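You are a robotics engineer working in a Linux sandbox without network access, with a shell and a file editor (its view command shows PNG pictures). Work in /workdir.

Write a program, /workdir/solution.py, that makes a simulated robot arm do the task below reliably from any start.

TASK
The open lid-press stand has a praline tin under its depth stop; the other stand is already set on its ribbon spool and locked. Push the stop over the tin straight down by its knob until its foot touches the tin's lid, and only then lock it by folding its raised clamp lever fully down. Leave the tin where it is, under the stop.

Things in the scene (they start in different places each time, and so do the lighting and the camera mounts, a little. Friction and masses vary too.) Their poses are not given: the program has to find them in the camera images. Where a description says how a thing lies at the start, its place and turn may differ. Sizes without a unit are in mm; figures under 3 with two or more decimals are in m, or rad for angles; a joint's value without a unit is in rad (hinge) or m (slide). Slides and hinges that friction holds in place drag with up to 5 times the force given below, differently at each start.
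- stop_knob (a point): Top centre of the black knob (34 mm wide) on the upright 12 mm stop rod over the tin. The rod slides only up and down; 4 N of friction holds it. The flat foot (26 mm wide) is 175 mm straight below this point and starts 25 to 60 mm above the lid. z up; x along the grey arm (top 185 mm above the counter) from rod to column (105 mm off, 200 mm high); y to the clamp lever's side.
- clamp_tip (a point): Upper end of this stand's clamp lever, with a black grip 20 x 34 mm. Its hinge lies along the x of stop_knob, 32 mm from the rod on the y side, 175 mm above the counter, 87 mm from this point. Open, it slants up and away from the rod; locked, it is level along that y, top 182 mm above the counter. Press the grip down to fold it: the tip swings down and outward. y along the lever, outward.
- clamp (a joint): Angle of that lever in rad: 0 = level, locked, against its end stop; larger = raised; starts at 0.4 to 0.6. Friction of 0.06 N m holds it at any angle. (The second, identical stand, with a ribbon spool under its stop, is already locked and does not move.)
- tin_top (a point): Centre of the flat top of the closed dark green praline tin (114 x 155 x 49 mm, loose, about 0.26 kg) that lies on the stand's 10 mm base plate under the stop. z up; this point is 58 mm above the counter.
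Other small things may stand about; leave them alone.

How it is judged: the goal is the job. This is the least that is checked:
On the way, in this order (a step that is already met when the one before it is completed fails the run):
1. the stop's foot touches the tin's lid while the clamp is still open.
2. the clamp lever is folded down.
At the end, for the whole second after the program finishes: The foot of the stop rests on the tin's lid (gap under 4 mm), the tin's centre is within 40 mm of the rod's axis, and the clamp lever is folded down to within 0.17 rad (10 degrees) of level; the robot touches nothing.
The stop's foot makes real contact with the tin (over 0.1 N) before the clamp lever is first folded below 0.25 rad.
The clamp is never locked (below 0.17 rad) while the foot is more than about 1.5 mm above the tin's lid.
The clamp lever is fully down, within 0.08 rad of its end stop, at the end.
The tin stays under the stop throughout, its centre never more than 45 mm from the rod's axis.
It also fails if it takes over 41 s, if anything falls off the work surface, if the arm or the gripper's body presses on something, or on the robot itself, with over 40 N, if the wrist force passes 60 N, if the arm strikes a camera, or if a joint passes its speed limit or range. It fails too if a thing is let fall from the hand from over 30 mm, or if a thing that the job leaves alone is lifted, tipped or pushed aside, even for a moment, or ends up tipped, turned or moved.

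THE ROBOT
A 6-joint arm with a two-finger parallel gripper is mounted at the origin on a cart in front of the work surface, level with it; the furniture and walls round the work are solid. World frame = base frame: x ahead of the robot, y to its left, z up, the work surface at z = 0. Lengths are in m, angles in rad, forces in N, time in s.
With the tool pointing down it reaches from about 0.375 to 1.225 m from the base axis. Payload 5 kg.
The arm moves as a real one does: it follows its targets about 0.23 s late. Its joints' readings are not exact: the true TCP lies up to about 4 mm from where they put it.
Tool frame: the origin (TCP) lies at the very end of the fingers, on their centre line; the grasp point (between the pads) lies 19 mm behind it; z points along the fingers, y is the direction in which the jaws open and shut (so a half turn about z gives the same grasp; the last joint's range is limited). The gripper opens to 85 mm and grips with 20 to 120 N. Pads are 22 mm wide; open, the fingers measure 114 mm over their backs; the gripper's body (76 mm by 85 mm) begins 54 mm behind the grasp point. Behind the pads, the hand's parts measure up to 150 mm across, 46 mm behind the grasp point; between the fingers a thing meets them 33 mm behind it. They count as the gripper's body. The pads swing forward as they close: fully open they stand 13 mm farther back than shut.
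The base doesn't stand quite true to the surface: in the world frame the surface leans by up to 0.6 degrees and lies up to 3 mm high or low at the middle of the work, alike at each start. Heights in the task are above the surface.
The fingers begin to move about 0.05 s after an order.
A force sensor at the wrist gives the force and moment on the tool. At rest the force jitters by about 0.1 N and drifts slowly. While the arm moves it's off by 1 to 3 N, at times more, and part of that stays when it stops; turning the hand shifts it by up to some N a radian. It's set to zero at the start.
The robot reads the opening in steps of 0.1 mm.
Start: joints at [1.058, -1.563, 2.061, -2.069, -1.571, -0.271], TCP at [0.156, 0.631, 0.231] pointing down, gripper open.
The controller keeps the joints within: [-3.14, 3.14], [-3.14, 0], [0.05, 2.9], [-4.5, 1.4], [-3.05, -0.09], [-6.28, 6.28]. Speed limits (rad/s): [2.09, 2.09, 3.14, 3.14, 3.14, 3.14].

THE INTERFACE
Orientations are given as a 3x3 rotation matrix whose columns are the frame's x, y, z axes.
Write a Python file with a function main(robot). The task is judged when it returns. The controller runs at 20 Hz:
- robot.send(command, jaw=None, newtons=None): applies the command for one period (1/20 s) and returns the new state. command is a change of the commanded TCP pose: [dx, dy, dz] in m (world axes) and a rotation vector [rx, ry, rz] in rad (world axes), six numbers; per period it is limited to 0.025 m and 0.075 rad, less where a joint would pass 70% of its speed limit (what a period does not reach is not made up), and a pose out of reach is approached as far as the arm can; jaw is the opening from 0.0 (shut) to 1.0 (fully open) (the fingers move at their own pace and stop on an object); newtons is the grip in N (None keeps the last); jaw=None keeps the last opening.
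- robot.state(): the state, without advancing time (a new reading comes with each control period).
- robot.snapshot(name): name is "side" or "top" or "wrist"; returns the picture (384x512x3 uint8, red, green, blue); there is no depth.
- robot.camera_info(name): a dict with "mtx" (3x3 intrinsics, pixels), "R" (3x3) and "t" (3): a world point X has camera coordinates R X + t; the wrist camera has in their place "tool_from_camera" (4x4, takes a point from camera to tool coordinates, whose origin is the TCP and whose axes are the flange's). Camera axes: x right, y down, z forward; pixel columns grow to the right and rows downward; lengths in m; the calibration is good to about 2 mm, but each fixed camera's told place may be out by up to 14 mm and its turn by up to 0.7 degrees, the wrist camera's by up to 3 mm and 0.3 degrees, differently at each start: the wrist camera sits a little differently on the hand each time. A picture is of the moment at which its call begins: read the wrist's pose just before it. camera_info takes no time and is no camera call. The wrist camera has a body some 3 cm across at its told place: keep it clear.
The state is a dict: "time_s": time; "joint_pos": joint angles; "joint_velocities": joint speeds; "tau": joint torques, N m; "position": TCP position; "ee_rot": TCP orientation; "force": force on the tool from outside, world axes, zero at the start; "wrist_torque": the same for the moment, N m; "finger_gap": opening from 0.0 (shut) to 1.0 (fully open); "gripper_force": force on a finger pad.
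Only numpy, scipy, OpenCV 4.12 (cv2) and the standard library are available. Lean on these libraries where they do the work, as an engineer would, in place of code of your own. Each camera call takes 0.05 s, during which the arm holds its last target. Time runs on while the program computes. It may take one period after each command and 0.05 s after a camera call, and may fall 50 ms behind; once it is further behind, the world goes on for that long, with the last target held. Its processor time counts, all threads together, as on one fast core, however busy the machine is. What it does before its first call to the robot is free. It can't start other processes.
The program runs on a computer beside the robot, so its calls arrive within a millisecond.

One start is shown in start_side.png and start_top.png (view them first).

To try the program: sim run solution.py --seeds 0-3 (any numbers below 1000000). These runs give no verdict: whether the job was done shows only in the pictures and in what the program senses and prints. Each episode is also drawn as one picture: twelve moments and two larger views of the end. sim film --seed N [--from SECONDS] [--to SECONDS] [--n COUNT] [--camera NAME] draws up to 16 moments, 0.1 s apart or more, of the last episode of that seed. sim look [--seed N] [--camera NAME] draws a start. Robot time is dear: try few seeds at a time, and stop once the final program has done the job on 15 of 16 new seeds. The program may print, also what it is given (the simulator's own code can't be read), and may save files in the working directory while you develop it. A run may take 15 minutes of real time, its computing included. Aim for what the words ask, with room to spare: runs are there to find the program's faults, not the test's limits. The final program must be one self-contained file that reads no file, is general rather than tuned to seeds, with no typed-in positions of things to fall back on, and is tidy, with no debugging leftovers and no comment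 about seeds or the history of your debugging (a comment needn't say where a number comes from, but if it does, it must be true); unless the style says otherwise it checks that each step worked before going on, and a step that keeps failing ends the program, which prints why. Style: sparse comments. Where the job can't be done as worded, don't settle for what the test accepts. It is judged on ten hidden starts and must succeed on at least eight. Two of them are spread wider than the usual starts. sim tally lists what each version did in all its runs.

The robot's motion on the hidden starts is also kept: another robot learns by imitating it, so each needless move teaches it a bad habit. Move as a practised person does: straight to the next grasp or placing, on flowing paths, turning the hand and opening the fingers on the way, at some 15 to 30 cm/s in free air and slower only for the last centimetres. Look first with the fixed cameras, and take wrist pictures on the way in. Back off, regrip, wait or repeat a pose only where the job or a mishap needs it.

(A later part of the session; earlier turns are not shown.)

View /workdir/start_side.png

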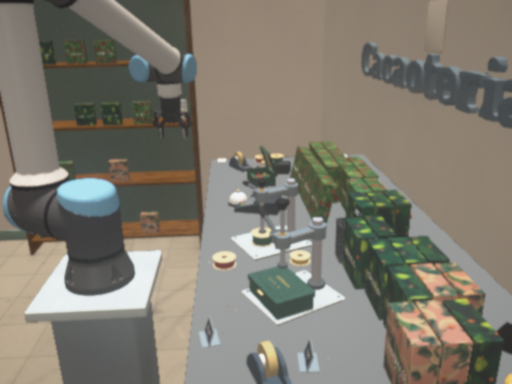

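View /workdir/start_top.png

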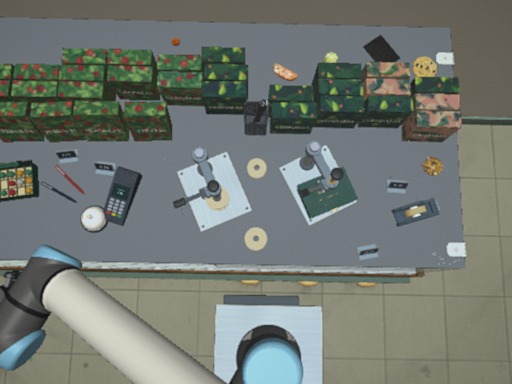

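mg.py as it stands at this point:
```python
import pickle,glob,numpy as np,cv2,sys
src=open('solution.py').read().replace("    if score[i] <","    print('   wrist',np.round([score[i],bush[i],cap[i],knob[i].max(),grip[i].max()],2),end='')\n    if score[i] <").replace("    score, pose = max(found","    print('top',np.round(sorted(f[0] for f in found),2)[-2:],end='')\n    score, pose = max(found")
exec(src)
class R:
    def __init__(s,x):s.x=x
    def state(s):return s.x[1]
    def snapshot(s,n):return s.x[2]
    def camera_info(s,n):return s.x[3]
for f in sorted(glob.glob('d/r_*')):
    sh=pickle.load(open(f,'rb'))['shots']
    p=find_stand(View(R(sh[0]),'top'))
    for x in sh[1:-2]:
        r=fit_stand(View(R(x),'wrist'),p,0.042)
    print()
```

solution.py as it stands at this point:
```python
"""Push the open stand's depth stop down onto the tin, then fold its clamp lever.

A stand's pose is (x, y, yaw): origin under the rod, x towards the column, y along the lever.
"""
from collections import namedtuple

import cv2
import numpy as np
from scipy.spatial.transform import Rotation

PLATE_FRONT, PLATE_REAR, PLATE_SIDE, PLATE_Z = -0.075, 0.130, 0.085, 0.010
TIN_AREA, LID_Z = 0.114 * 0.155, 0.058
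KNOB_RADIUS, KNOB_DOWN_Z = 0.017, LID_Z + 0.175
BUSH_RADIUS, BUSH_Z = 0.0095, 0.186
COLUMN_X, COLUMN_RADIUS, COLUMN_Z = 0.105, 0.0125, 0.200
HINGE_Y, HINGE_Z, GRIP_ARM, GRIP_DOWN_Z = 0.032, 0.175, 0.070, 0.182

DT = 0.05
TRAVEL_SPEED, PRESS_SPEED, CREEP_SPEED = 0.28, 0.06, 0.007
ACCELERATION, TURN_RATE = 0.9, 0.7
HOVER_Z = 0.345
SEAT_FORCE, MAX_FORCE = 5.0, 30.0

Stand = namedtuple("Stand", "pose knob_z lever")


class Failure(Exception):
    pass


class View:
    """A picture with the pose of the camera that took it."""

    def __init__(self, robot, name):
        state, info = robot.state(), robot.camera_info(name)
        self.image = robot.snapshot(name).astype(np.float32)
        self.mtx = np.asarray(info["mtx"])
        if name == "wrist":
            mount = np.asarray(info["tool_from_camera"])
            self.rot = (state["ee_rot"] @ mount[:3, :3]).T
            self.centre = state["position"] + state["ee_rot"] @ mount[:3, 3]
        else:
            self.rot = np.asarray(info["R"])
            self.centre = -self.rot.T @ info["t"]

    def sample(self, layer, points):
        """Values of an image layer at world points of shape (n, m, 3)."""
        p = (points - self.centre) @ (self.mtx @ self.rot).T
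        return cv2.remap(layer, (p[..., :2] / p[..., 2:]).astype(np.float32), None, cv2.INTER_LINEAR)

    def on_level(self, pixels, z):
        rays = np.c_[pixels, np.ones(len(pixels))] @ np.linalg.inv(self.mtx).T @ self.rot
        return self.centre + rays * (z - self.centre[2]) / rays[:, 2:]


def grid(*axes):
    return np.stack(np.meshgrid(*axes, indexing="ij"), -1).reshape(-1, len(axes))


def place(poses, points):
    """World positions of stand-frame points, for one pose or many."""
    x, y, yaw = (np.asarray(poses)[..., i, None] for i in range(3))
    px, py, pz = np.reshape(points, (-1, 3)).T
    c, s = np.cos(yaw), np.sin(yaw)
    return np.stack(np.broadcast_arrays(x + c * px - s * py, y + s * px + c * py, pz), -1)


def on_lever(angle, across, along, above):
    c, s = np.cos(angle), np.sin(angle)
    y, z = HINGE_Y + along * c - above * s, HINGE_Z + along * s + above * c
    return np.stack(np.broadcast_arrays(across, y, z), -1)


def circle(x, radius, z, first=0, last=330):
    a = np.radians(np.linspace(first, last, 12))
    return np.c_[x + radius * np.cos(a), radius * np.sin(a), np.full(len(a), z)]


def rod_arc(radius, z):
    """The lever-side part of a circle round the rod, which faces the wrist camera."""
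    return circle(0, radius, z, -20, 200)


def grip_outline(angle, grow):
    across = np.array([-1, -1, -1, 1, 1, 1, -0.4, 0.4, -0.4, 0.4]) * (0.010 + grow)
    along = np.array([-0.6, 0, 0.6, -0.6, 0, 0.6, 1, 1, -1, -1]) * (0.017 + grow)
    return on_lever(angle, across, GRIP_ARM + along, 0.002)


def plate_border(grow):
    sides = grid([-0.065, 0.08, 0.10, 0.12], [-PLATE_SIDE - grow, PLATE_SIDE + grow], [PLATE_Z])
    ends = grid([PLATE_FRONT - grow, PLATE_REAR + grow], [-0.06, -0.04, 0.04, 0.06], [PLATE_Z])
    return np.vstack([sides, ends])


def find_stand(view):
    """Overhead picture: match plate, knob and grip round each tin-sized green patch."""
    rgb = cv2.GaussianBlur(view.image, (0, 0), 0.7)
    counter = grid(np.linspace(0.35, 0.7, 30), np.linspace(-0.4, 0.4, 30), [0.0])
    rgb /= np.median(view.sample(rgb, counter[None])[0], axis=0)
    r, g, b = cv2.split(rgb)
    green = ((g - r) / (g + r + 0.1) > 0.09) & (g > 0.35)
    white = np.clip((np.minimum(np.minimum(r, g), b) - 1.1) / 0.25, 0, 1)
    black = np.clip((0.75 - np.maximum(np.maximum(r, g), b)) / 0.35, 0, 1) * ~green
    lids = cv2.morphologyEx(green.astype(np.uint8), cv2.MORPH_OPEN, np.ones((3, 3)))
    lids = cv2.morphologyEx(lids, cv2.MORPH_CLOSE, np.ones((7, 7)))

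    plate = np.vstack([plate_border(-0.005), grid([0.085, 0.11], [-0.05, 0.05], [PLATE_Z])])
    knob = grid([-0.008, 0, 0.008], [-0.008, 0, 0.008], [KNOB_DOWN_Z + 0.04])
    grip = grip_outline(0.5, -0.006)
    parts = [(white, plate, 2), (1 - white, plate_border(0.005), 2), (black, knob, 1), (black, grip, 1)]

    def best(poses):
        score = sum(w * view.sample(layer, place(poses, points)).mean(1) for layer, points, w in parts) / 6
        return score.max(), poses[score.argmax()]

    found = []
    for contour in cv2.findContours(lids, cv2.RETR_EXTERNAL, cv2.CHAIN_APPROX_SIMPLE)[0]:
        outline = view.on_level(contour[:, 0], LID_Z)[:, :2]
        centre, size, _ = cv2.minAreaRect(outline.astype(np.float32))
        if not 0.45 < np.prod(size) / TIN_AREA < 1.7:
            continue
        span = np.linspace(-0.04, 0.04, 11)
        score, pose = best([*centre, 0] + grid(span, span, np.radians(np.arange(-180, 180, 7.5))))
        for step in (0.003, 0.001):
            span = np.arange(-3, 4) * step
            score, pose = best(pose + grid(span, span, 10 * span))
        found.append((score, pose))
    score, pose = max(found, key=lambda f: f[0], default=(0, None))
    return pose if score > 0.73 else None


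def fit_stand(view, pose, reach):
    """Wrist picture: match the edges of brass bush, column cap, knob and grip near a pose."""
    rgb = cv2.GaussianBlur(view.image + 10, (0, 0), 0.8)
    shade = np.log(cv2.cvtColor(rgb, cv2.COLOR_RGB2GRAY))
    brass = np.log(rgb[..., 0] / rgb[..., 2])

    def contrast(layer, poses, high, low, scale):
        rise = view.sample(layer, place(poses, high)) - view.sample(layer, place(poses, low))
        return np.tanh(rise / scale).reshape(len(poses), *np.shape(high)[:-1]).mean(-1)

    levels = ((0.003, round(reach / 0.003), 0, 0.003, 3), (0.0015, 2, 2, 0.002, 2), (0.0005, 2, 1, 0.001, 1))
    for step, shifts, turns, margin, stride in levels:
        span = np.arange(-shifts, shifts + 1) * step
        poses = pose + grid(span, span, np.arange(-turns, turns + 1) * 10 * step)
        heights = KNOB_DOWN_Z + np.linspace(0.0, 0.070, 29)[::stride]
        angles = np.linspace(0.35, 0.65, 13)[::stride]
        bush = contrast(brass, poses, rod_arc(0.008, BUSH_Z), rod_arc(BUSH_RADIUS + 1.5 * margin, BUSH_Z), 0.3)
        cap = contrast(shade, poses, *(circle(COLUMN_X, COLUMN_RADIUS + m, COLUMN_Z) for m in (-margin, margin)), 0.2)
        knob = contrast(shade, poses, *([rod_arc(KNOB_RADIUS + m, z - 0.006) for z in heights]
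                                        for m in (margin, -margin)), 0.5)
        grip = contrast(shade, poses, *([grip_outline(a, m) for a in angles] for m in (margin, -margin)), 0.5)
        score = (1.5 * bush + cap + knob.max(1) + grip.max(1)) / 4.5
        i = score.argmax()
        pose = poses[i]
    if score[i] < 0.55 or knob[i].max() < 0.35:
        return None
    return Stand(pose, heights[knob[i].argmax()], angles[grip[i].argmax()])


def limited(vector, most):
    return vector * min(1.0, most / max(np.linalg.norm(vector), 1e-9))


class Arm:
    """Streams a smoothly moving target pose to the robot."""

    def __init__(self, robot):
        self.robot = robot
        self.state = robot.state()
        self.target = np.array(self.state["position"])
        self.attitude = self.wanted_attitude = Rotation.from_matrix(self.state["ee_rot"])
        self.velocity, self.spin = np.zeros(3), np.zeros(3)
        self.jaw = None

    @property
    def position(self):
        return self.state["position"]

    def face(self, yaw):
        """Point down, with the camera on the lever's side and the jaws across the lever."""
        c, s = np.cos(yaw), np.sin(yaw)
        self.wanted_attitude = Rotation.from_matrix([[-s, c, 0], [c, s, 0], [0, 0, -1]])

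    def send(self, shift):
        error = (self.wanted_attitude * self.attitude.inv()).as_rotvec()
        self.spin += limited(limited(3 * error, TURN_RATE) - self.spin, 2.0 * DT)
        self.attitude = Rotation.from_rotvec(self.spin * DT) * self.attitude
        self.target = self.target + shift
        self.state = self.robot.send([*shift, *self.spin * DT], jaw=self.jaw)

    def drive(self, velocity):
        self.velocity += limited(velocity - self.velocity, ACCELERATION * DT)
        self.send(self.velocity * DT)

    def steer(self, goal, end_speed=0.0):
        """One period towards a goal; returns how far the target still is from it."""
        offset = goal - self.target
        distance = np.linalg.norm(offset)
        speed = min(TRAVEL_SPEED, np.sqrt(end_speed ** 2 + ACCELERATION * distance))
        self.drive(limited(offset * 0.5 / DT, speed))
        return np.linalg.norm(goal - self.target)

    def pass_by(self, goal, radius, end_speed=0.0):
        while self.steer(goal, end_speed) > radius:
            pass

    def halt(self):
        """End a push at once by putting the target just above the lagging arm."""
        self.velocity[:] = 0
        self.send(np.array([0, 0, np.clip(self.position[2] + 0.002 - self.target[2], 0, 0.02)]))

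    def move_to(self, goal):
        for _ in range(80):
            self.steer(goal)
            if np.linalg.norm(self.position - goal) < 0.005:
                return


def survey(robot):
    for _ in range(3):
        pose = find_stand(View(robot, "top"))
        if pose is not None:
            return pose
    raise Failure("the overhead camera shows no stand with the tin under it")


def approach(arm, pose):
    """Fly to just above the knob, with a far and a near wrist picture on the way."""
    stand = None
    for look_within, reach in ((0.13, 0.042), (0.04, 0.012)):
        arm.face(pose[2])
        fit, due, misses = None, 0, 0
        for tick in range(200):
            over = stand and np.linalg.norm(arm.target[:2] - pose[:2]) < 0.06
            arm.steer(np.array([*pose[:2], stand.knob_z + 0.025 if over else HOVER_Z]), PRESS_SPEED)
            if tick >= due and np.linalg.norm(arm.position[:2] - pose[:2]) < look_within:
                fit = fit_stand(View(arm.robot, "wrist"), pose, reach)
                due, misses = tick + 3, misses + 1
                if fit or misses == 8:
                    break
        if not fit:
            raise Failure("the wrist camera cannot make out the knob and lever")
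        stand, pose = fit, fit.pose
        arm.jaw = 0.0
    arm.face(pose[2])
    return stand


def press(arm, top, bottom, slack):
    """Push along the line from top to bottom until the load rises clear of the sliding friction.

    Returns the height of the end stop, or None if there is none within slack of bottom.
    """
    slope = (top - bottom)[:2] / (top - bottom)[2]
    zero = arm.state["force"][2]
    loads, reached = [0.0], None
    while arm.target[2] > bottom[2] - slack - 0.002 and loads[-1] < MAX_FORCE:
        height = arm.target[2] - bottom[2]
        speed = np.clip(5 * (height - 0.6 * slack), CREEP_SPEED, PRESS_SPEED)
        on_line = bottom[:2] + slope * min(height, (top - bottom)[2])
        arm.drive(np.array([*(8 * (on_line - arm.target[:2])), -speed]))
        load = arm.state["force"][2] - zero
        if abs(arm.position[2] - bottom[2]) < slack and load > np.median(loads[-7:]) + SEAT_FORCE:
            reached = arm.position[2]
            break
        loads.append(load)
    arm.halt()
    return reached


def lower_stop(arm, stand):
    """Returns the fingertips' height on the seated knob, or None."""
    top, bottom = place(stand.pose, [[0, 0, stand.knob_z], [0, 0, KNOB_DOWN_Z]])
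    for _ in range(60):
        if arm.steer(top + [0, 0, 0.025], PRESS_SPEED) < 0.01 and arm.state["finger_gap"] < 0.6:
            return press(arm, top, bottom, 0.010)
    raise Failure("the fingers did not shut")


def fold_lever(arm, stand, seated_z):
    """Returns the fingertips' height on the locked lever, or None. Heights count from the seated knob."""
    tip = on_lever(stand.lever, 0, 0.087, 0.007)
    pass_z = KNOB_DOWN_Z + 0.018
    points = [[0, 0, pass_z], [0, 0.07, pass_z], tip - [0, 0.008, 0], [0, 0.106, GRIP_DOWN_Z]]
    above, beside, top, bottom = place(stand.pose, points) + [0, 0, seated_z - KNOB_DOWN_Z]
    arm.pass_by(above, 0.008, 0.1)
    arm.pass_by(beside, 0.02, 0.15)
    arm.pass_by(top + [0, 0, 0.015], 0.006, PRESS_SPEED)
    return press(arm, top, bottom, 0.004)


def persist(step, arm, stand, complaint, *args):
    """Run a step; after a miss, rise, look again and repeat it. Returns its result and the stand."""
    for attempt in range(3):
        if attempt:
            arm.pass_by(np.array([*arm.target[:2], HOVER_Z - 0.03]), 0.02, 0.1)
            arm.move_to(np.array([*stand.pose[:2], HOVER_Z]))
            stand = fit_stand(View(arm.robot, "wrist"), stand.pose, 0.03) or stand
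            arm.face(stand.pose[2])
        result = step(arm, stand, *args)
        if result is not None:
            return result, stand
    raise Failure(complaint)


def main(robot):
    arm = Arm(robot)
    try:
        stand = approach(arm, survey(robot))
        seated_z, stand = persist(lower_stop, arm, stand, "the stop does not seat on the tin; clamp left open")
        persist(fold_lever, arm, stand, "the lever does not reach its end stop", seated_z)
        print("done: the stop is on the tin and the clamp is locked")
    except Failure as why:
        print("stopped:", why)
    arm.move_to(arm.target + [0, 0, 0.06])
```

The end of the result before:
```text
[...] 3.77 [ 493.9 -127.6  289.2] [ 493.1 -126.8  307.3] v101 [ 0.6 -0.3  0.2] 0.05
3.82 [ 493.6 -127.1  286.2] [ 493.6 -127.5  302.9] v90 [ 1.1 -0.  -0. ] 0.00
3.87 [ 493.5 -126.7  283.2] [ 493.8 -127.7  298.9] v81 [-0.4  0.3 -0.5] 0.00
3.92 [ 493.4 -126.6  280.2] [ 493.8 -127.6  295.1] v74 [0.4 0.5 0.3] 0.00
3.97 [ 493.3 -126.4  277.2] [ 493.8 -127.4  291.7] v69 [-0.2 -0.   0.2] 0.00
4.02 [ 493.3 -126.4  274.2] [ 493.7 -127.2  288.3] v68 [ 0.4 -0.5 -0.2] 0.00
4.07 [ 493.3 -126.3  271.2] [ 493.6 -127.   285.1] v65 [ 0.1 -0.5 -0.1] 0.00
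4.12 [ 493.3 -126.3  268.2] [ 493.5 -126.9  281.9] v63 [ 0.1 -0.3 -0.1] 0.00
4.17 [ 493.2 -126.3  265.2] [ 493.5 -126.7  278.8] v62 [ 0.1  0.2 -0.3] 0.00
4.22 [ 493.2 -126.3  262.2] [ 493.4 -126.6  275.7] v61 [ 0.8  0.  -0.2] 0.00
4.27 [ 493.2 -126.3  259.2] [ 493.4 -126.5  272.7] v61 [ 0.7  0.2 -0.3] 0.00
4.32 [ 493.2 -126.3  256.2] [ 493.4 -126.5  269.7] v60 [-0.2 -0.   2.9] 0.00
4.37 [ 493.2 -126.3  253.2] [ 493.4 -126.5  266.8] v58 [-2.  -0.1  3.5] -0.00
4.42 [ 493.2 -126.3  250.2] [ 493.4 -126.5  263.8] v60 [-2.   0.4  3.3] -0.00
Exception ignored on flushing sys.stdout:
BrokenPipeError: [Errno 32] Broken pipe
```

```bash
cd /workdir; python3 - <<'E'
s=open('solution.py').read()
def rep(a,b):
    global s
    assert s.count(a)==1,a
    s=s.replace(a,b)
rep('''    def sample(self, layer, points):
        """Values of an image layer at world points of shape (n, m, 3)."""
        p = (points - self.centre) @ (self.mtx @ self.rot).T
        return cv2.remap(layer, (p[..., :2] / p[..., 2:]).astype(np.float32), None, cv2.INTER_LINEAR)
''','''    def sample(self, layer, poses, points):
        """Values of an image layer at stand-frame points, one row per stand pose."""
        project = self.mtx @ self.rot
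        rotations = project @ Rotation.from_euler("z", poses[:, 2:]).as_matrix()
        origins = (poses * [1, 1, 0] - self.centre) @ project.T
        p = np.float32(rotations) @ np.float32(np.reshape(points, (-1, 3)).T) + np.float32(origins[..., None])
        return cv2.remap(layer, p[:, 0] / p[:, 2], p[:, 1] / p[:, 2], cv2.INTER_LINEAR)
''')
rep('''def place(poses, points):
    """World positions of stand-frame points, for one pose or many."""
    x, y, yaw = (np.asarray(poses)[..., i, None] for i in range(3))
    px, py, pz = np.reshape(points, (-1, 3)).T
    c, s = np.cos(yaw), np.sin(yaw)
    return np.stack(np.broadcast_arrays(x + c * px - s * py, y + s * px + c * py, pz), -1)
''','''def place(pose, points):
    """World positions of stand-frame points."""
    return Rotation.from_euler("z", pose[2]).apply(np.array(points, float)) + [*pose[:2], 0]
''')
rep("view.sample(rgb, counter[None])[0]","view.sample(rgb, np.zeros((1, 3)), counter)[0]")
rep("view.sample(layer, place(poses, points))","view.sample(layer, poses, points)")
rep("view.sample(layer, place(poses, high)) - view.sample(layer, place(poses, low))","view.sample(layer, poses, high) - view.sample(layer, poses, low)")
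rep("score > 0.73","score > 0.7")
rep("score[i] < 0.55","score[i] < 0.5")
rep('Stand = namedtuple','cv2.setNumThreads(1)\nStand = namedtuple')
open('solution.py','w').write(s)
E
sed -i 's/p=find_stand(View(R(sh\[0\]),.top.))/t=time.process_time();p=find_stand(View(R(sh[0]),"top"));print(" %.3f"%(time.process_time()-t),end="")/; s/r=fit_stand(View(R(x),.wrist.),p,0.042)/t=time.process_time();r=fit_stand(View(R(x),"wrist"),p,0.042);print(" %.3f"%(time.process_time()-t),end="")/; s/,sys$/,sys,time/' mg.py; python3 mg.py; cat solution.py
```

```text
top [0.58 0.95] 0.093   wrist [0.69 0.91 0.6  0.68 0.48] 0.027   wrist [0.7  0.94 0.46 0.68 0.59] 0.025
top [0.6 0.9] 0.063   wrist [0.78 0.94 0.72 0.74 0.64] 0.024   wrist [0.83 0.95 0.69 0.91 0.69] 0.025
top [0.61 0.97] 0.076   wrist [0.66 0.9  0.4  0.48 0.76] 0.035   wrist [0.84 0.94 0.64 0.92 0.79] 0.036
top [0.6  0.95] 0.087   wrist [0.65 0.85 0.41 0.5  0.72] 0.034   wrist [0.81 0.94 0.53 0.91 0.78] 0.034
top [0.6 0.9] 0.108   wrist [0.76 0.94 0.82 0.68 0.52] 0.026   wrist [0.79 0.95 0.7  0.79 0.63] 0.024
top [0.6  0.89] 0.080   wrist [ 0.55  0.87 -0.05  0.67  0.56] 0.038   wrist [0.84 0.95 0.7  0.93 0.7 ] 0.026
top [0.56 0.91] 0.087   wrist [ 0.49  0.92 -0.22  0.65  0.38] 0.030   wrist [0.67 0.93 0.62 0.74 0.28] 0.025   wrist [0.74 0.93 0.7  0.73 0.52] 0.024   wrist [0.77 0.93 0.7  0.73 0.64] 0.024   wrist [0.63 0.55 0.71 0.66 0.66] 0.026
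top [0.6  0.91] 0.064   wrist [0.66 0.92 0.23 0.76 0.61] 0.025   wrist [0.83 0.89 0.77 0.92 0.71] 0.025
top [0.57 0.86] 0.067   wrist [0.75 0.87 0.92 0.4  0.74] 0.024   wrist [0.87 0.93 0.85 0.92 0.77] 0.025
"""Push the open stand's depth stop down onto the tin, then fold its clamp lever.

A stand's pose is (x, y, yaw): origin under the rod, x towards the column, y along the lever.
"""
from collections import namedtuple

import cv2
import numpy as np
from scipy.spatial.transform import Rotation

PLATE_FRONT, PLATE_REAR, PLATE_SIDE, PLATE_Z = -0.075, 0.130, 0.085, 0.010
TIN_AREA, LID_Z = 0.114 * 0.155, 0.058
KNOB_RADIUS, KNOB_DOWN_Z = 0.017, LID_Z + 0.175
BUSH_RADIUS, BUSH_Z = 0.0095, 0.186
COLUMN_X, COLUMN_RADIUS, COLUMN_Z = 0.105, 0.0125, 0.200
HINGE_Y, HINGE_Z, GRIP_ARM, GRIP_DOWN_Z = 0.032, 0.175, 0.070, 0.182

DT = 0.05
TRAVEL_SPEED, PRESS_SPEED, CREEP_SPEED = 0.28, 0.06, 0.007
ACCELERATION, TURN_RATE = 0.9, 0.7
HOVER_Z = 0.345
SEAT_FORCE, MAX_FORCE = 5.0, 30.0

cv2.setNumThreads(1)
Stand = namedtuple("Stand", "pose knob_z lever")


class Failure(Exception):
    pass


class View:
    """A picture with the pose of the camera that took it."""

    def __init__(self, robot, name):
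        state, info = robot.state(), robot.camera_info(name)
        self.image = robot.snapshot(name).astype(np.float32)
        self.mtx = np.asarray(info["mtx"])
        if name == "wrist":
            mount = np.asarray(info["tool_from_camera"])
            self.rot = (state["ee_rot"] @ mount[:3, :3]).T
            self.centre = state["position"] + state["ee_rot"] @ mount[:3, 3]
        else:
            self.rot = np.asarray(info["R"])
            self.centre = -self.rot.T @ info["t"]

    def sample(self, layer, poses, points):
        """Values of an image layer at stand-frame points, one row per stand pose."""
        project = self.mtx @ self.rot
        rotations = project @ Rotation.from_euler("z", poses[:, 2:]).as_matrix()
        origins = (poses * [1, 1, 0] - self.centre) @ project.T
        p = np.float32(rotations) @ np.float32(np.reshape(points, (-1, 3)).T) + np.float32(origins[..., None])
        return cv2.remap(layer, p[:, 0] / p[:, 2], p[:, 1] / p[:, 2], cv2.INTER_LINEAR)

    def on_level(self, pixels, z):
        rays = np.c_[pixels, np.ones(len(pixels))] @ np.linalg.inv(self.mtx).T @ self.rot
        return self.centre + rays * (z - self.centre[2]) / rays[:, 2:]


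def grid(*axes):
    return np.stack(np.meshgrid(*axes, indexing="ij"), -1).reshape(-1, len(axes))


def place(pose, points):
    """World positions of stand-frame points."""
    return Rotation.from_euler("z", pose[2]).apply(np.array(points, float)) + [*pose[:2], 0]


def on_lever(angle, across, along, above):
    c, s = np.cos(angle), np.sin(angle)
    y, z = HINGE_Y + along * c - above * s, HINGE_Z + along * s + above * c
    return np.stack(np.broadcast_arrays(across, y, z), -1)


def circle(x, radius, z, first=0, last=330):
    a = np.radians(np.linspace(first, last, 12))
    return np.c_[x + radius * np.cos(a), radius * np.sin(a), np.full(len(a), z)]


def rod_arc(radius, z):
    """The lever-side part of a circle round the rod, which faces the wrist camera."""
    return circle(0, radius, z, -20, 200)


def grip_outline(angle, grow):
    across = np.array([-1, -1, -1, 1, 1, 1, -0.4, 0.4, -0.4, 0.4]) * (0.010 + grow)
    along = np.array([-0.6, 0, 0.6, -0.6, 0, 0.6, 1, 1, -1, -1]) * (0.017 + grow)
    return on_lever(angle, across, GRIP_ARM + along, 0.002)


def plate_border(grow):
    sides = grid([-0.065, 0.08, 0.10, 0.12], [-PLATE_SIDE - grow, PLATE_SIDE + grow], [PLATE_Z])
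    ends = grid([PLATE_FRONT - grow, PLATE_REAR + grow], [-0.06, -0.04, 0.04, 0.06], [PLATE_Z])
    return np.vstack([sides, ends])


def find_stand(view):
    """Overhead picture: match plate, knob and grip round each tin-sized green patch."""
    rgb = cv2.GaussianBlur(view.image, (0, 0), 0.7)
    counter = grid(np.linspace(0.35, 0.7, 30), np.linspace(-0.4, 0.4, 30), [0.0])
    rgb /= np.median(view.sample(rgb, np.zeros((1, 3)), counter)[0], axis=0)
    r, g, b = cv2.split(rgb)
    green = ((g - r) / (g + r + 0.1) > 0.09) & (g > 0.35)
    white = np.clip((np.minimum(np.minimum(r, g), b) - 1.1) / 0.25, 0, 1)
    black = np.clip((0.75 - np.maximum(np.maximum(r, g), b)) / 0.35, 0, 1) * ~green
    lids = cv2.morphologyEx(green.astype(np.uint8), cv2.MORPH_OPEN, np.ones((3, 3)))
    lids = cv2.morphologyEx(lids, cv2.MORPH_CLOSE, np.ones((7, 7)))

    plate = np.vstack([plate_border(-0.005), grid([0.085, 0.11], [-0.05, 0.05], [PLATE_Z])])
    knob = grid([-0.008, 0, 0.008], [-0.008, 0, 0.008], [KNOB_DOWN_Z + 0.04])
    grip = grip_outline(0.5, -0.006)
    parts = [(white, plate, 2), (1 - white, plate_border(0.005), 2), (black, knob, 1), (black, grip, 1)]

    def best(poses):
        score = sum(w * view.sample(layer, poses, points).mean(1) for layer, points, w in parts) / 6
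        return score.max(), poses[score.argmax()]

    found = []
    for contour in cv2.findContours(lids, cv2.RETR_EXTERNAL, cv2.CHAIN_APPROX_SIMPLE)[0]:
        outline = view.on_level(contour[:, 0], LID_Z)[:, :2]
        centre, size, _ = cv2.minAreaRect(outline.astype(np.float32))
        if not 0.45 < np.prod(size) / TIN_AREA < 1.7:
            continue
        span = np.linspace(-0.04, 0.04, 11)
        score, pose = best([*centre, 0] + grid(span, span, np.radians(np.arange(-180, 180, 7.5))))
        for step in (0.003, 0.001):
            span = np.arange(-3, 4) * step
            score, pose = best(pose + grid(span, span, 10 * span))
        found.append((score, pose))
    score, pose = max(found, key=lambda f: f[0], default=(0, None))
    return pose if score > 0.7 else None


def fit_stand(view, pose, reach):
    """Wrist picture: match the edges of brass bush, column cap, knob and grip near a pose."""
    rgb = cv2.GaussianBlur(view.image + 10, (0, 0), 0.8)
    shade = np.log(cv2.cvtColor(rgb, cv2.COLOR_RGB2GRAY))
    brass = np.log(rgb[..., 0] / rgb[..., 2])

    def contrast(layer, poses, high, low, scale):
        rise = view.sample(layer, poses, high) - view.sample(layer, poses, low)
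        return np.tanh(rise / scale).reshape(len(poses), *np.shape(high)[:-1]).mean(-1)

    levels = ((0.003, round(reach / 0.003), 0, 0.003, 3), (0.0015, 2, 2, 0.002, 2), (0.0005, 2, 1, 0.001, 1))
    for step, shifts, turns, margin, stride in levels:
        span = np.arange(-shifts, shifts + 1) * step
        poses = pose + grid(span, span, np.arange(-turns, turns + 1) * 10 * step)
        heights = KNOB_DOWN_Z + np.linspace(0.0, 0.070, 29)[::stride]
        angles = np.linspace(0.35, 0.65, 13)[::stride]
        bush = contrast(brass, poses, rod_arc(0.008, BUSH_Z), rod_arc(BUSH_RADIUS + 1.5 * margin, BUSH_Z), 0.3)
        cap = contrast(shade, poses, *(circle(COLUMN_X, COLUMN_RADIUS + m, COLUMN_Z) for m in (-margin, margin)), 0.2)
        knob = contrast(shade, poses, *([rod_arc(KNOB_RADIUS + m, z - 0.006) for z in heights]
                                        for m in (margin, -margin)), 0.5)
        grip = contrast(shade, poses, *([grip_outline(a, m) for a in angles] for m in (margin, -margin)), 0.5)
        score = (1.5 * bush + cap + knob.max(1) + grip.max(1)) / 4.5
        i = score.argmax()
        pose = poses[i]
    if score[i] < 0.5 or knob[i].max() < 0.35:
        return None
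    return Stand(pose, heights[knob[i].argmax()], angles[grip[i].argmax()])


def limited(vector, most):
    return vector * min(1.0, most / max(np.linalg.norm(vector), 1e-9))


class Arm:
    """Streams a smoothly moving target pose to the robot."""

    def __init__(self, robot):
        self.robot = robot
        self.state = robot.state()
        self.target = np.array(self.state["position"])
        self.attitude = self.wanted_attitude = Rotation.from_matrix(self.state["ee_rot"])
        self.velocity, self.spin = np.zeros(3), np.zeros(3)
        self.jaw = None

    @property
    def position(self):
        return self.state["position"]

    def face(self, yaw):
        """Point down, with the camera on the lever's side and the jaws across the lever."""
        c, s = np.cos(yaw), np.sin(yaw)
        self.wanted_attitude = Rotation.from_matrix([[-s, c, 0], [c, s, 0], [0, 0, -1]])

    def send(self, shift):
        error = (self.wanted_attitude * self.attitude.inv()).as_rotvec()
        self.spin += limited(limited(3 * error, TURN_RATE) - self.spin, 2.0 * DT)
        self.attitude = Rotation.from_rotvec(self.spin * DT) * self.attitude
        self.target = self.target + shift
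        self.state = self.robot.send([*shift, *self.spin * DT], jaw=self.jaw)

    def drive(self, velocity):
        self.velocity += limited(velocity - self.velocity, ACCELERATION * DT)
        self.send(self.velocity * DT)

    def steer(self, goal, end_speed=0.0):
        """One period towards a goal; returns how far the target still is from it."""
        offset = goal - self.target
        distance = np.linalg.norm(offset)
        speed = min(TRAVEL_SPEED, np.sqrt(end_speed ** 2 + ACCELERATION * distance))
        self.drive(limited(offset * 0.5 / DT, speed))
        return np.linalg.norm(goal - self.target)

    def pass_by(self, goal, radius, end_speed=0.0):
        while self.steer(goal, end_speed) > radius:
            pass

    def halt(self):
        """End a push at once by putting the target just above the lagging arm."""
        self.velocity[:] = 0
        self.send(np.array([0, 0, np.clip(self.position[2] + 0.002 - self.target[2], 0, 0.02)]))

    def move_to(self, goal):
        for _ in range(80):
            self.steer(goal)
            if np.linalg.norm(self.position - goal) < 0.005:
                return


def survey(robot):
    for _ in range(3):
        pose = find_stand(View(robot, "top"))
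        if pose is not None:
            return pose
    raise Failure("the overhead camera shows no stand with the tin under it")


def approach(arm, pose):
    """Fly to just above the knob, with a far and a near wrist picture on the way."""
    stand = None
    for look_within, reach in ((0.13, 0.042), (0.04, 0.012)):
        arm.face(pose[2])
        fit, due, misses = None, 0, 0
        for tick in range(200):
            over = stand and np.linalg.norm(arm.target[:2] - pose[:2]) < 0.06
            arm.steer(np.array([*pose[:2], stand.knob_z + 0.025 if over else HOVER_Z]), PRESS_SPEED)
            if tick >= due and np.linalg.norm(arm.position[:2] - pose[:2]) < look_within:
                fit = fit_stand(View(arm.robot, "wrist"), pose, reach)
                due, misses = tick + 3, misses + 1
                if fit or misses == 8:
                    break
        if not fit:
            raise Failure("the wrist camera cannot make out the knob and lever")
        stand, pose = fit, fit.pose
        arm.jaw = 0.0
    arm.face(pose[2])
    return stand


def press(arm, top, bottom, slack):
    """Push along the line from top to bottom until the load rises clear of the sliding friction.

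    Returns the height of the end stop, or None if there is none within slack of bottom.
    """
    slope = (top - bottom)[:2] / (top - bottom)[2]
    zero = arm.state["force"][2]
    loads, reached = [0.0], None
    while arm.target[2] > bottom[2] - slack - 0.002 and loads[-1] < MAX_FORCE:
        height = arm.target[2] - bottom[2]
        speed = np.clip(5 * (height - 0.6 * slack), CREEP_SPEED, PRESS_SPEED)
        on_line = bottom[:2] + slope * min(height, (top - bottom)[2])
        arm.drive(np.array([*(8 * (on_line - arm.target[:2])), -speed]))
        load = arm.state["force"][2] - zero
        if abs(arm.position[2] - bottom[2]) < slack and load > np.median(loads[-7:]) + SEAT_FORCE:
            reached = arm.position[2]
            break
        loads.append(load)
    arm.halt()
    return reached


def lower_stop(arm, stand):
    """Returns the fingertips' height on the seated knob, or None."""
    top, bottom = place(stand.pose, [[0, 0, stand.knob_z], [0, 0, KNOB_DOWN_Z]])
    for _ in range(60):
        if arm.steer(top + [0, 0, 0.025], PRESS_SPEED) < 0.01 and arm.state["finger_gap"] < 0.6:
            return press(arm, top, bottom, 0.010)
    raise Failure("the fingers did not shut")


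def fold_lever(arm, stand, seated_z):
    """Returns the fingertips' height on the locked lever, or None. Heights count from the seated knob."""
    tip = on_lever(stand.lever, 0, 0.087, 0.007)
    pass_z = KNOB_DOWN_Z + 0.018
    points = [[0, 0, pass_z], [0, 0.07, pass_z], tip - [0, 0.008, 0], [0, 0.106, GRIP_DOWN_Z]]
    above, beside, top, bottom = place(stand.pose, points) + [0, 0, seated_z - KNOB_DOWN_Z]
    arm.pass_by(above, 0.008, 0.1)
    arm.pass_by(beside, 0.02, 0.15)
    arm.pass_by(top + [0, 0, 0.015], 0.006, PRESS_SPEED)
    return press(arm, top, bottom, 0.004)


def persist(step, arm, stand, complaint, *args):
    """Run a step; after a miss, rise, look again and repeat it. Returns its result and the stand."""
    for attempt in range(3):
        if attempt:
            arm.pass_by(np.array([*arm.target[:2], HOVER_Z - 0.03]), 0.02, 0.1)
            arm.move_to(np.array([*stand.pose[:2], HOVER_Z]))
            stand = fit_stand(View(arm.robot, "wrist"), stand.pose, 0.03) or stand
            arm.face(stand.pose[2])
        result = step(arm, stand, *args)
        if result is not None:
            return result, stand
    raise Failure(complaint)


def main(robot):
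    arm = Arm(robot)
    try:
        stand = approach(arm, survey(robot))
        seated_z, stand = persist(lower_stop, arm, stand, "the stop does not seat on the tin; clamp left open")
        persist(fold_lever, arm, stand, "the lever does not reach its end stop", seated_z)
        print("done: the stop is on the tin and the clamp is locked")
    except Failure as why:
        print("stopped:", why)
    arm.move_to(arm.target + [0, 0, 0.06])
```

```bash
cd /workdir; python3 - <<'E'
s=open('solution.py').read()
s=s.replace('''        persist(fold_lever, arm, stand, "the lever does not reach its end stop", seated_z)
        print("done: the stop is on the tin and the clamp is locked")
''','''        locked_z, _ = persist(fold_lever, arm, stand, "the lever does not reach its end stop", seated_z)
        print(f"done: stop seated at z = {seated_z:.4f} m, lever locked at z = {locked_z:.4f} m")
''').replace("fit, due, misses = None","fit, due, looks = None").replace("due, misses = tick + 3, misses + 1","due, looks = tick + 3, looks + 1").replace("misses == 8","looks == 8")
open('solution.py','w').write(s)
E
sim run solution.py --seeds 1000-1007
```

```text
seed 1000: ran (11.0 s)
  peaks (forces smoothed over 0.04 s; joint_speed as a share of its limit): {'wrist_N': 17.13, 'joint_speed': 0.37}
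  printed:
    done: stop seated at z = 0.2314 m, lever locked at z = 0.1799 m
seed 1001: ran (10.55 s)
  peaks (forces smoothed over 0.04 s; joint_speed as a share of its limit): {'wrist_N': 21.18, 'joint_speed': 0.29}
  printed:
    done: stop seated at z = 0.2301 m, lever locked at z = 0.1786 m
seed 1002: ran (11.0 s)
  peaks (forces smoothed over 0.04 s; joint_speed as a share of its limit): {'wrist_N': 19.35, 'joint_speed': 0.32}
  printed:
    done: stop seated at z = 0.2312 m, lever locked at z = 0.1797 m
seed 1003: ran (10.3 s)
  peaks (forces smoothed over 0.04 s; joint_speed as a share of its limit): {'wrist_N': 18.75, 'joint_speed': 0.37}
  printed:
    done: stop seated at z = 0.2302 m, lever locked at z = 0.1786 m
seed 1004: ran (10.5 s)
  peaks (forces smoothed over 0.04 s; joint_speed as a share of its limit): {'wrist_N': 19.05, 'joint_speed': 0.34}
  printed:
    done: stop seated at z = 0.2303 m, lever locked at z = 0.1788 m
seed 1005: ran (10.25 s)
  peaks (forces smoothed over 0.04 s; joint_speed as a share of its limit): {'wrist_N': 19.03, 'joint_speed': 0.36}
  printed:
    done: stop seated at z = 0.2297 m, lever locked at z = 0.1782 m
seed 1006: ran (11.3 s, 0.05 s of it while the program computed)
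  peaks (forces smoothed over 0.04 s; joint_speed as a share of its limit): {'wrist_N': 21.86, 'joint_speed': 0.39}
  printed:
    done: stop seated at z = 0.2314 m, lever locked at z = 0.1798 m
seed 1007: ran (11.65 s, 0.05 s of it while the program computed)
  peaks (forces smoothed over 0.04 s; joint_speed as a share of its limit): {'wrist_N': 18.91, 'joint_speed': 0.43}
  printed:
    done: stop seated at z = 0.2316 m, lever locked at z = 0.1801 m
seed 1000 drawn, picture: /workdir/pics/film_33_1000.png
seed 1001 drawn, picture: /workdir/pics/film_33_1001.png
seed 1002 drawn, picture: /workdir/pics/film_33_1002.png
seed 1003 drawn, picture: /workdir/pics/film_33_1003.png
seed 1004 drawn, picture: /workdir/pics/film_33_1004.png
seed 1005 drawn, picture: /workdir/pics/film_33_1005.png
seed 1006 drawn, picture: /workdir/pics/film_33_1006.png
seed 1007 drawn, picture: /workdir/pics/film_33_1007.png
8 run
```

```bash
cd /workdir; sim run solution.py --seeds 1008-1015 | grep -v drawn; python3 - <<'E'
import cv2,glob,numpy as np
fs=sorted(glob.glob('pics/film_*_10[01][0-9].png'),key=lambda f:f[-8:]);print(len(fs))
o=[]
for f in fs:
    im=cv2.imread(f);a=cv2.resize(im[450+60:450+210,900+100:900+230],(208,240),interpolation=cv2.INTER_CUBIC);o.append(np.hstack([a,im[675+130:675+370,200:470]]))
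m=np.vstack([np.hstack(o[i:i+4]) for i in range(0,16,4)])
cv2.imwrite('m.png',(255*(m/255)**0.7).astype(np.uint8))
E
sim tally solution.py | tail -30
```

View /workdir/m.png

```text
seed 1008: ran (11.41 s, 0.06 s of it while the program computed)
  peaks (forces smoothed over 0.04 s; joint_speed as a share of its limit): {'wrist_N': 16.83, 'joint_speed': 0.36}
  printed:
    done: stop seated at z = 0.2318 m, lever locked at z = 0.1802 m
seed 1009: ran (10.2 s)
  peaks (forces smoothed over 0.04 s; joint_speed as a share of its limit): {'wrist_N': 15.32, 'joint_speed': 0.37}
  printed:
    done: stop seated at z = 0.2298 m, lever locked at z = 0.1782 m
seed 1010: ran (11.35 s)
  peaks (forces smoothed over 0.04 s; joint_speed as a share of its limit): {'wrist_N': 18.42, 'joint_speed': 0.38}
  printed:
    done: stop seated at z = 0.2318 m, lever locked at z = 0.1803 m
seed 1011: ran (11.3 s)
  peaks (forces smoothed over 0.04 s; joint_speed as a share of its limit): {'wrist_N': 21.61, 'joint_speed': 0.37}
  printed:
    done: stop seated at z = 0.2315 m, lever locked at z = 0.1801 m
seed 1012: ran (10.3 s)
  peaks (forces smoothed over 0.04 s; joint_speed as a share of its limit): {'wrist_N': 14.68, 'joint_speed': 0.25}
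  printed:
    done: stop seated at z = 0.2298 m, lever locked at z = 0.1782 m
seed 1013: ran (10.25 s)
  peaks (forces smoothed over 0.04 s; joint_speed as a share of its limit): {'wrist_N': 16.75, 'joint_speed': 0.26}
  printed:
    done: stop seated at z = 0.2299 m, lever locked at z = 0.1783 m
seed 1014: ran (11.35 s)
  peaks (forces smoothed over 0.04 s; joint_speed as a share of its limit): {'wrist_N': 20.76, 'joint_speed': 0.36}
  printed:
    done: stop seated at z = 0.2316 m, lever locked at z = 0.1800 m
seed 1015: ran (11.25 s)
  peaks (forces smoothed over 0.04 s; joint_speed as a share of its limit): {'wrist_N': 19.01, 'joint_speed': 0.34}
  printed:
    done: stop seated at z = 0.2314 m, lever locked at z = 0.1798 m
8 run
16
version 1, cap.py: 1 runs, on seeds 0; peak wrist force 0 N, highest fall 0 mm, largest shift of a thing to be left alone 0 mm
version 2, cap.py: 11 runs, on seeds 1-11; peak wrist force 0 N, highest fall 0 mm, largest shift of a thing to be left alone 0 mm
version 3, p1.py: 3 runs, on seeds 0-1,10; peak wrist force 2 N, highest fall 0 mm, largest shift of a thing to be left alone 0 mm
version 4, dbg.py: 2 runs, on seeds 0-1; peak wrist force 31 N, highest fall 0 mm, largest shift of a thing to be left alone 0 mm
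version 5, p2.py: 1 runs, on seeds 6; peak wrist force 1 N, highest fall 0 mm, largest shift of a thing to be left alone 0 mm
version 6, dbg.py: 6 runs, on seeds 2-7; peak wrist force 22 N, highest fall 0 mm, largest shift of a thing to be left alone 0 mm
version 7, inj.py: 1 runs, on seeds 9; peak wrist force 17 N, highest fall 0 mm, largest shift of a thing to be left alone 0 mm
version 8, solution.py as it stands: 16 runs, on seeds 1000-1015; peak wrist force 22 N, highest fall 0 mm, largest shift of a thing to be left alone 0 mm
```

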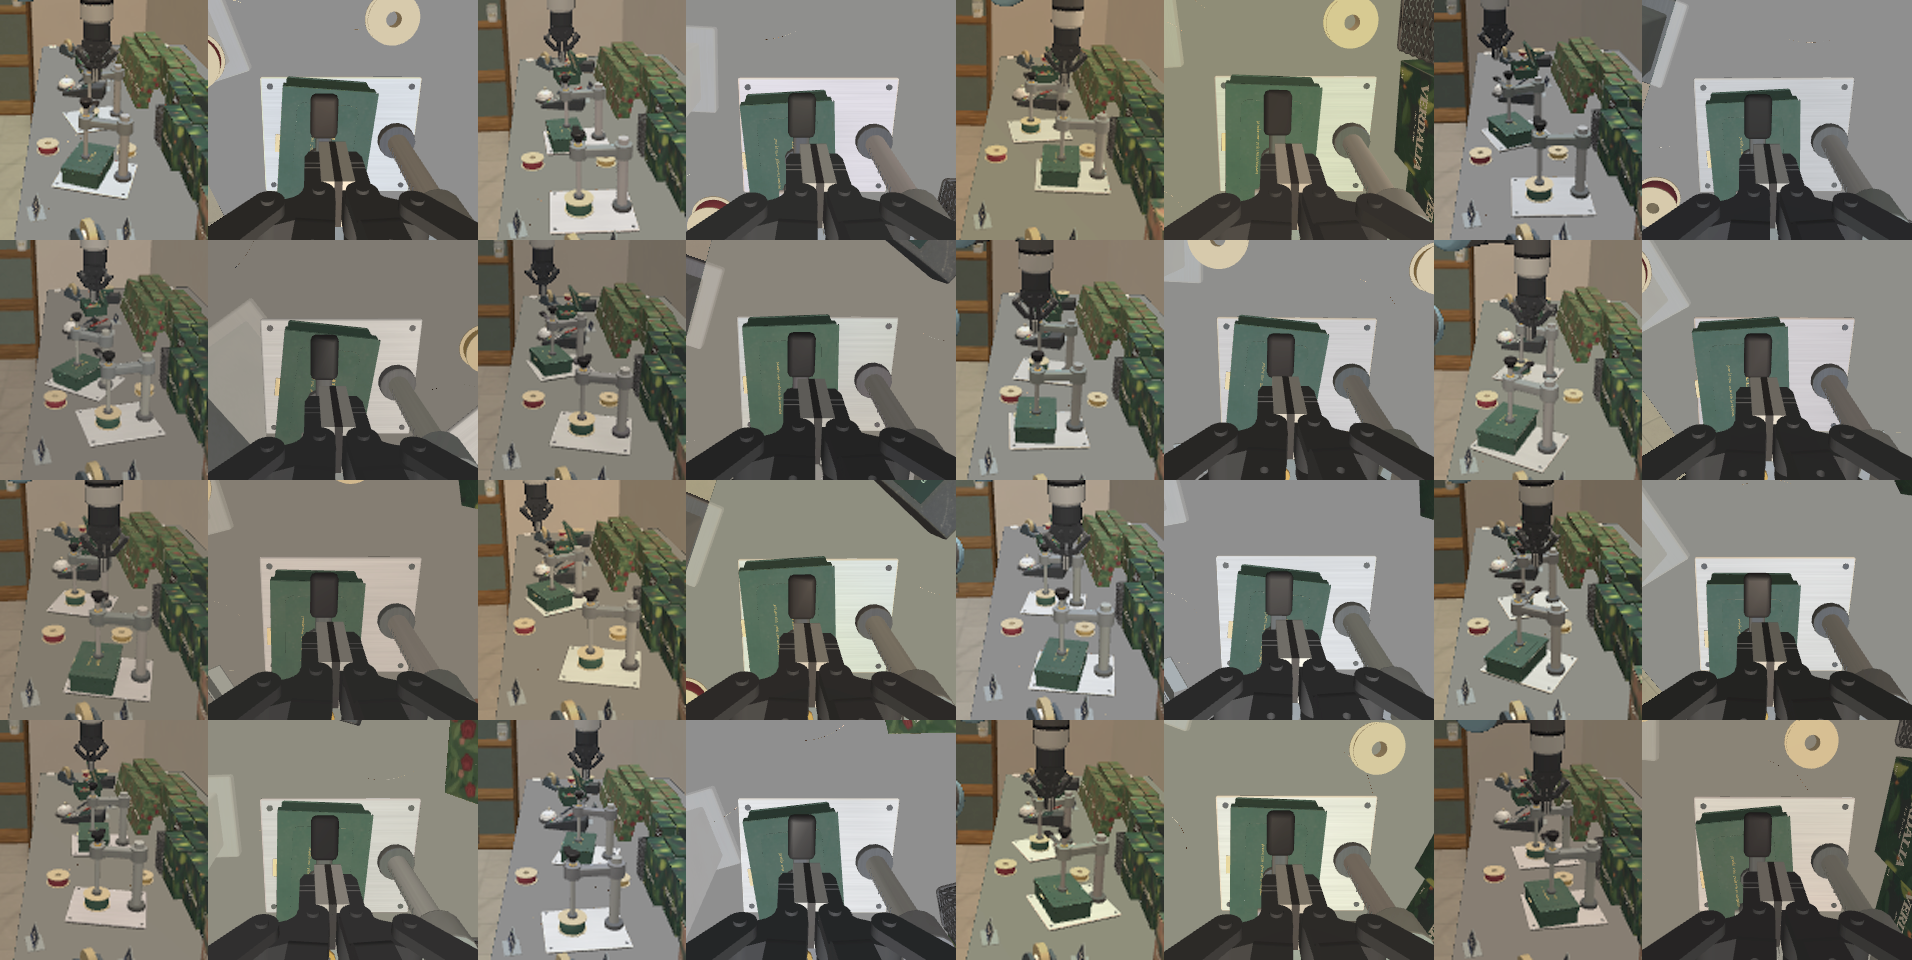

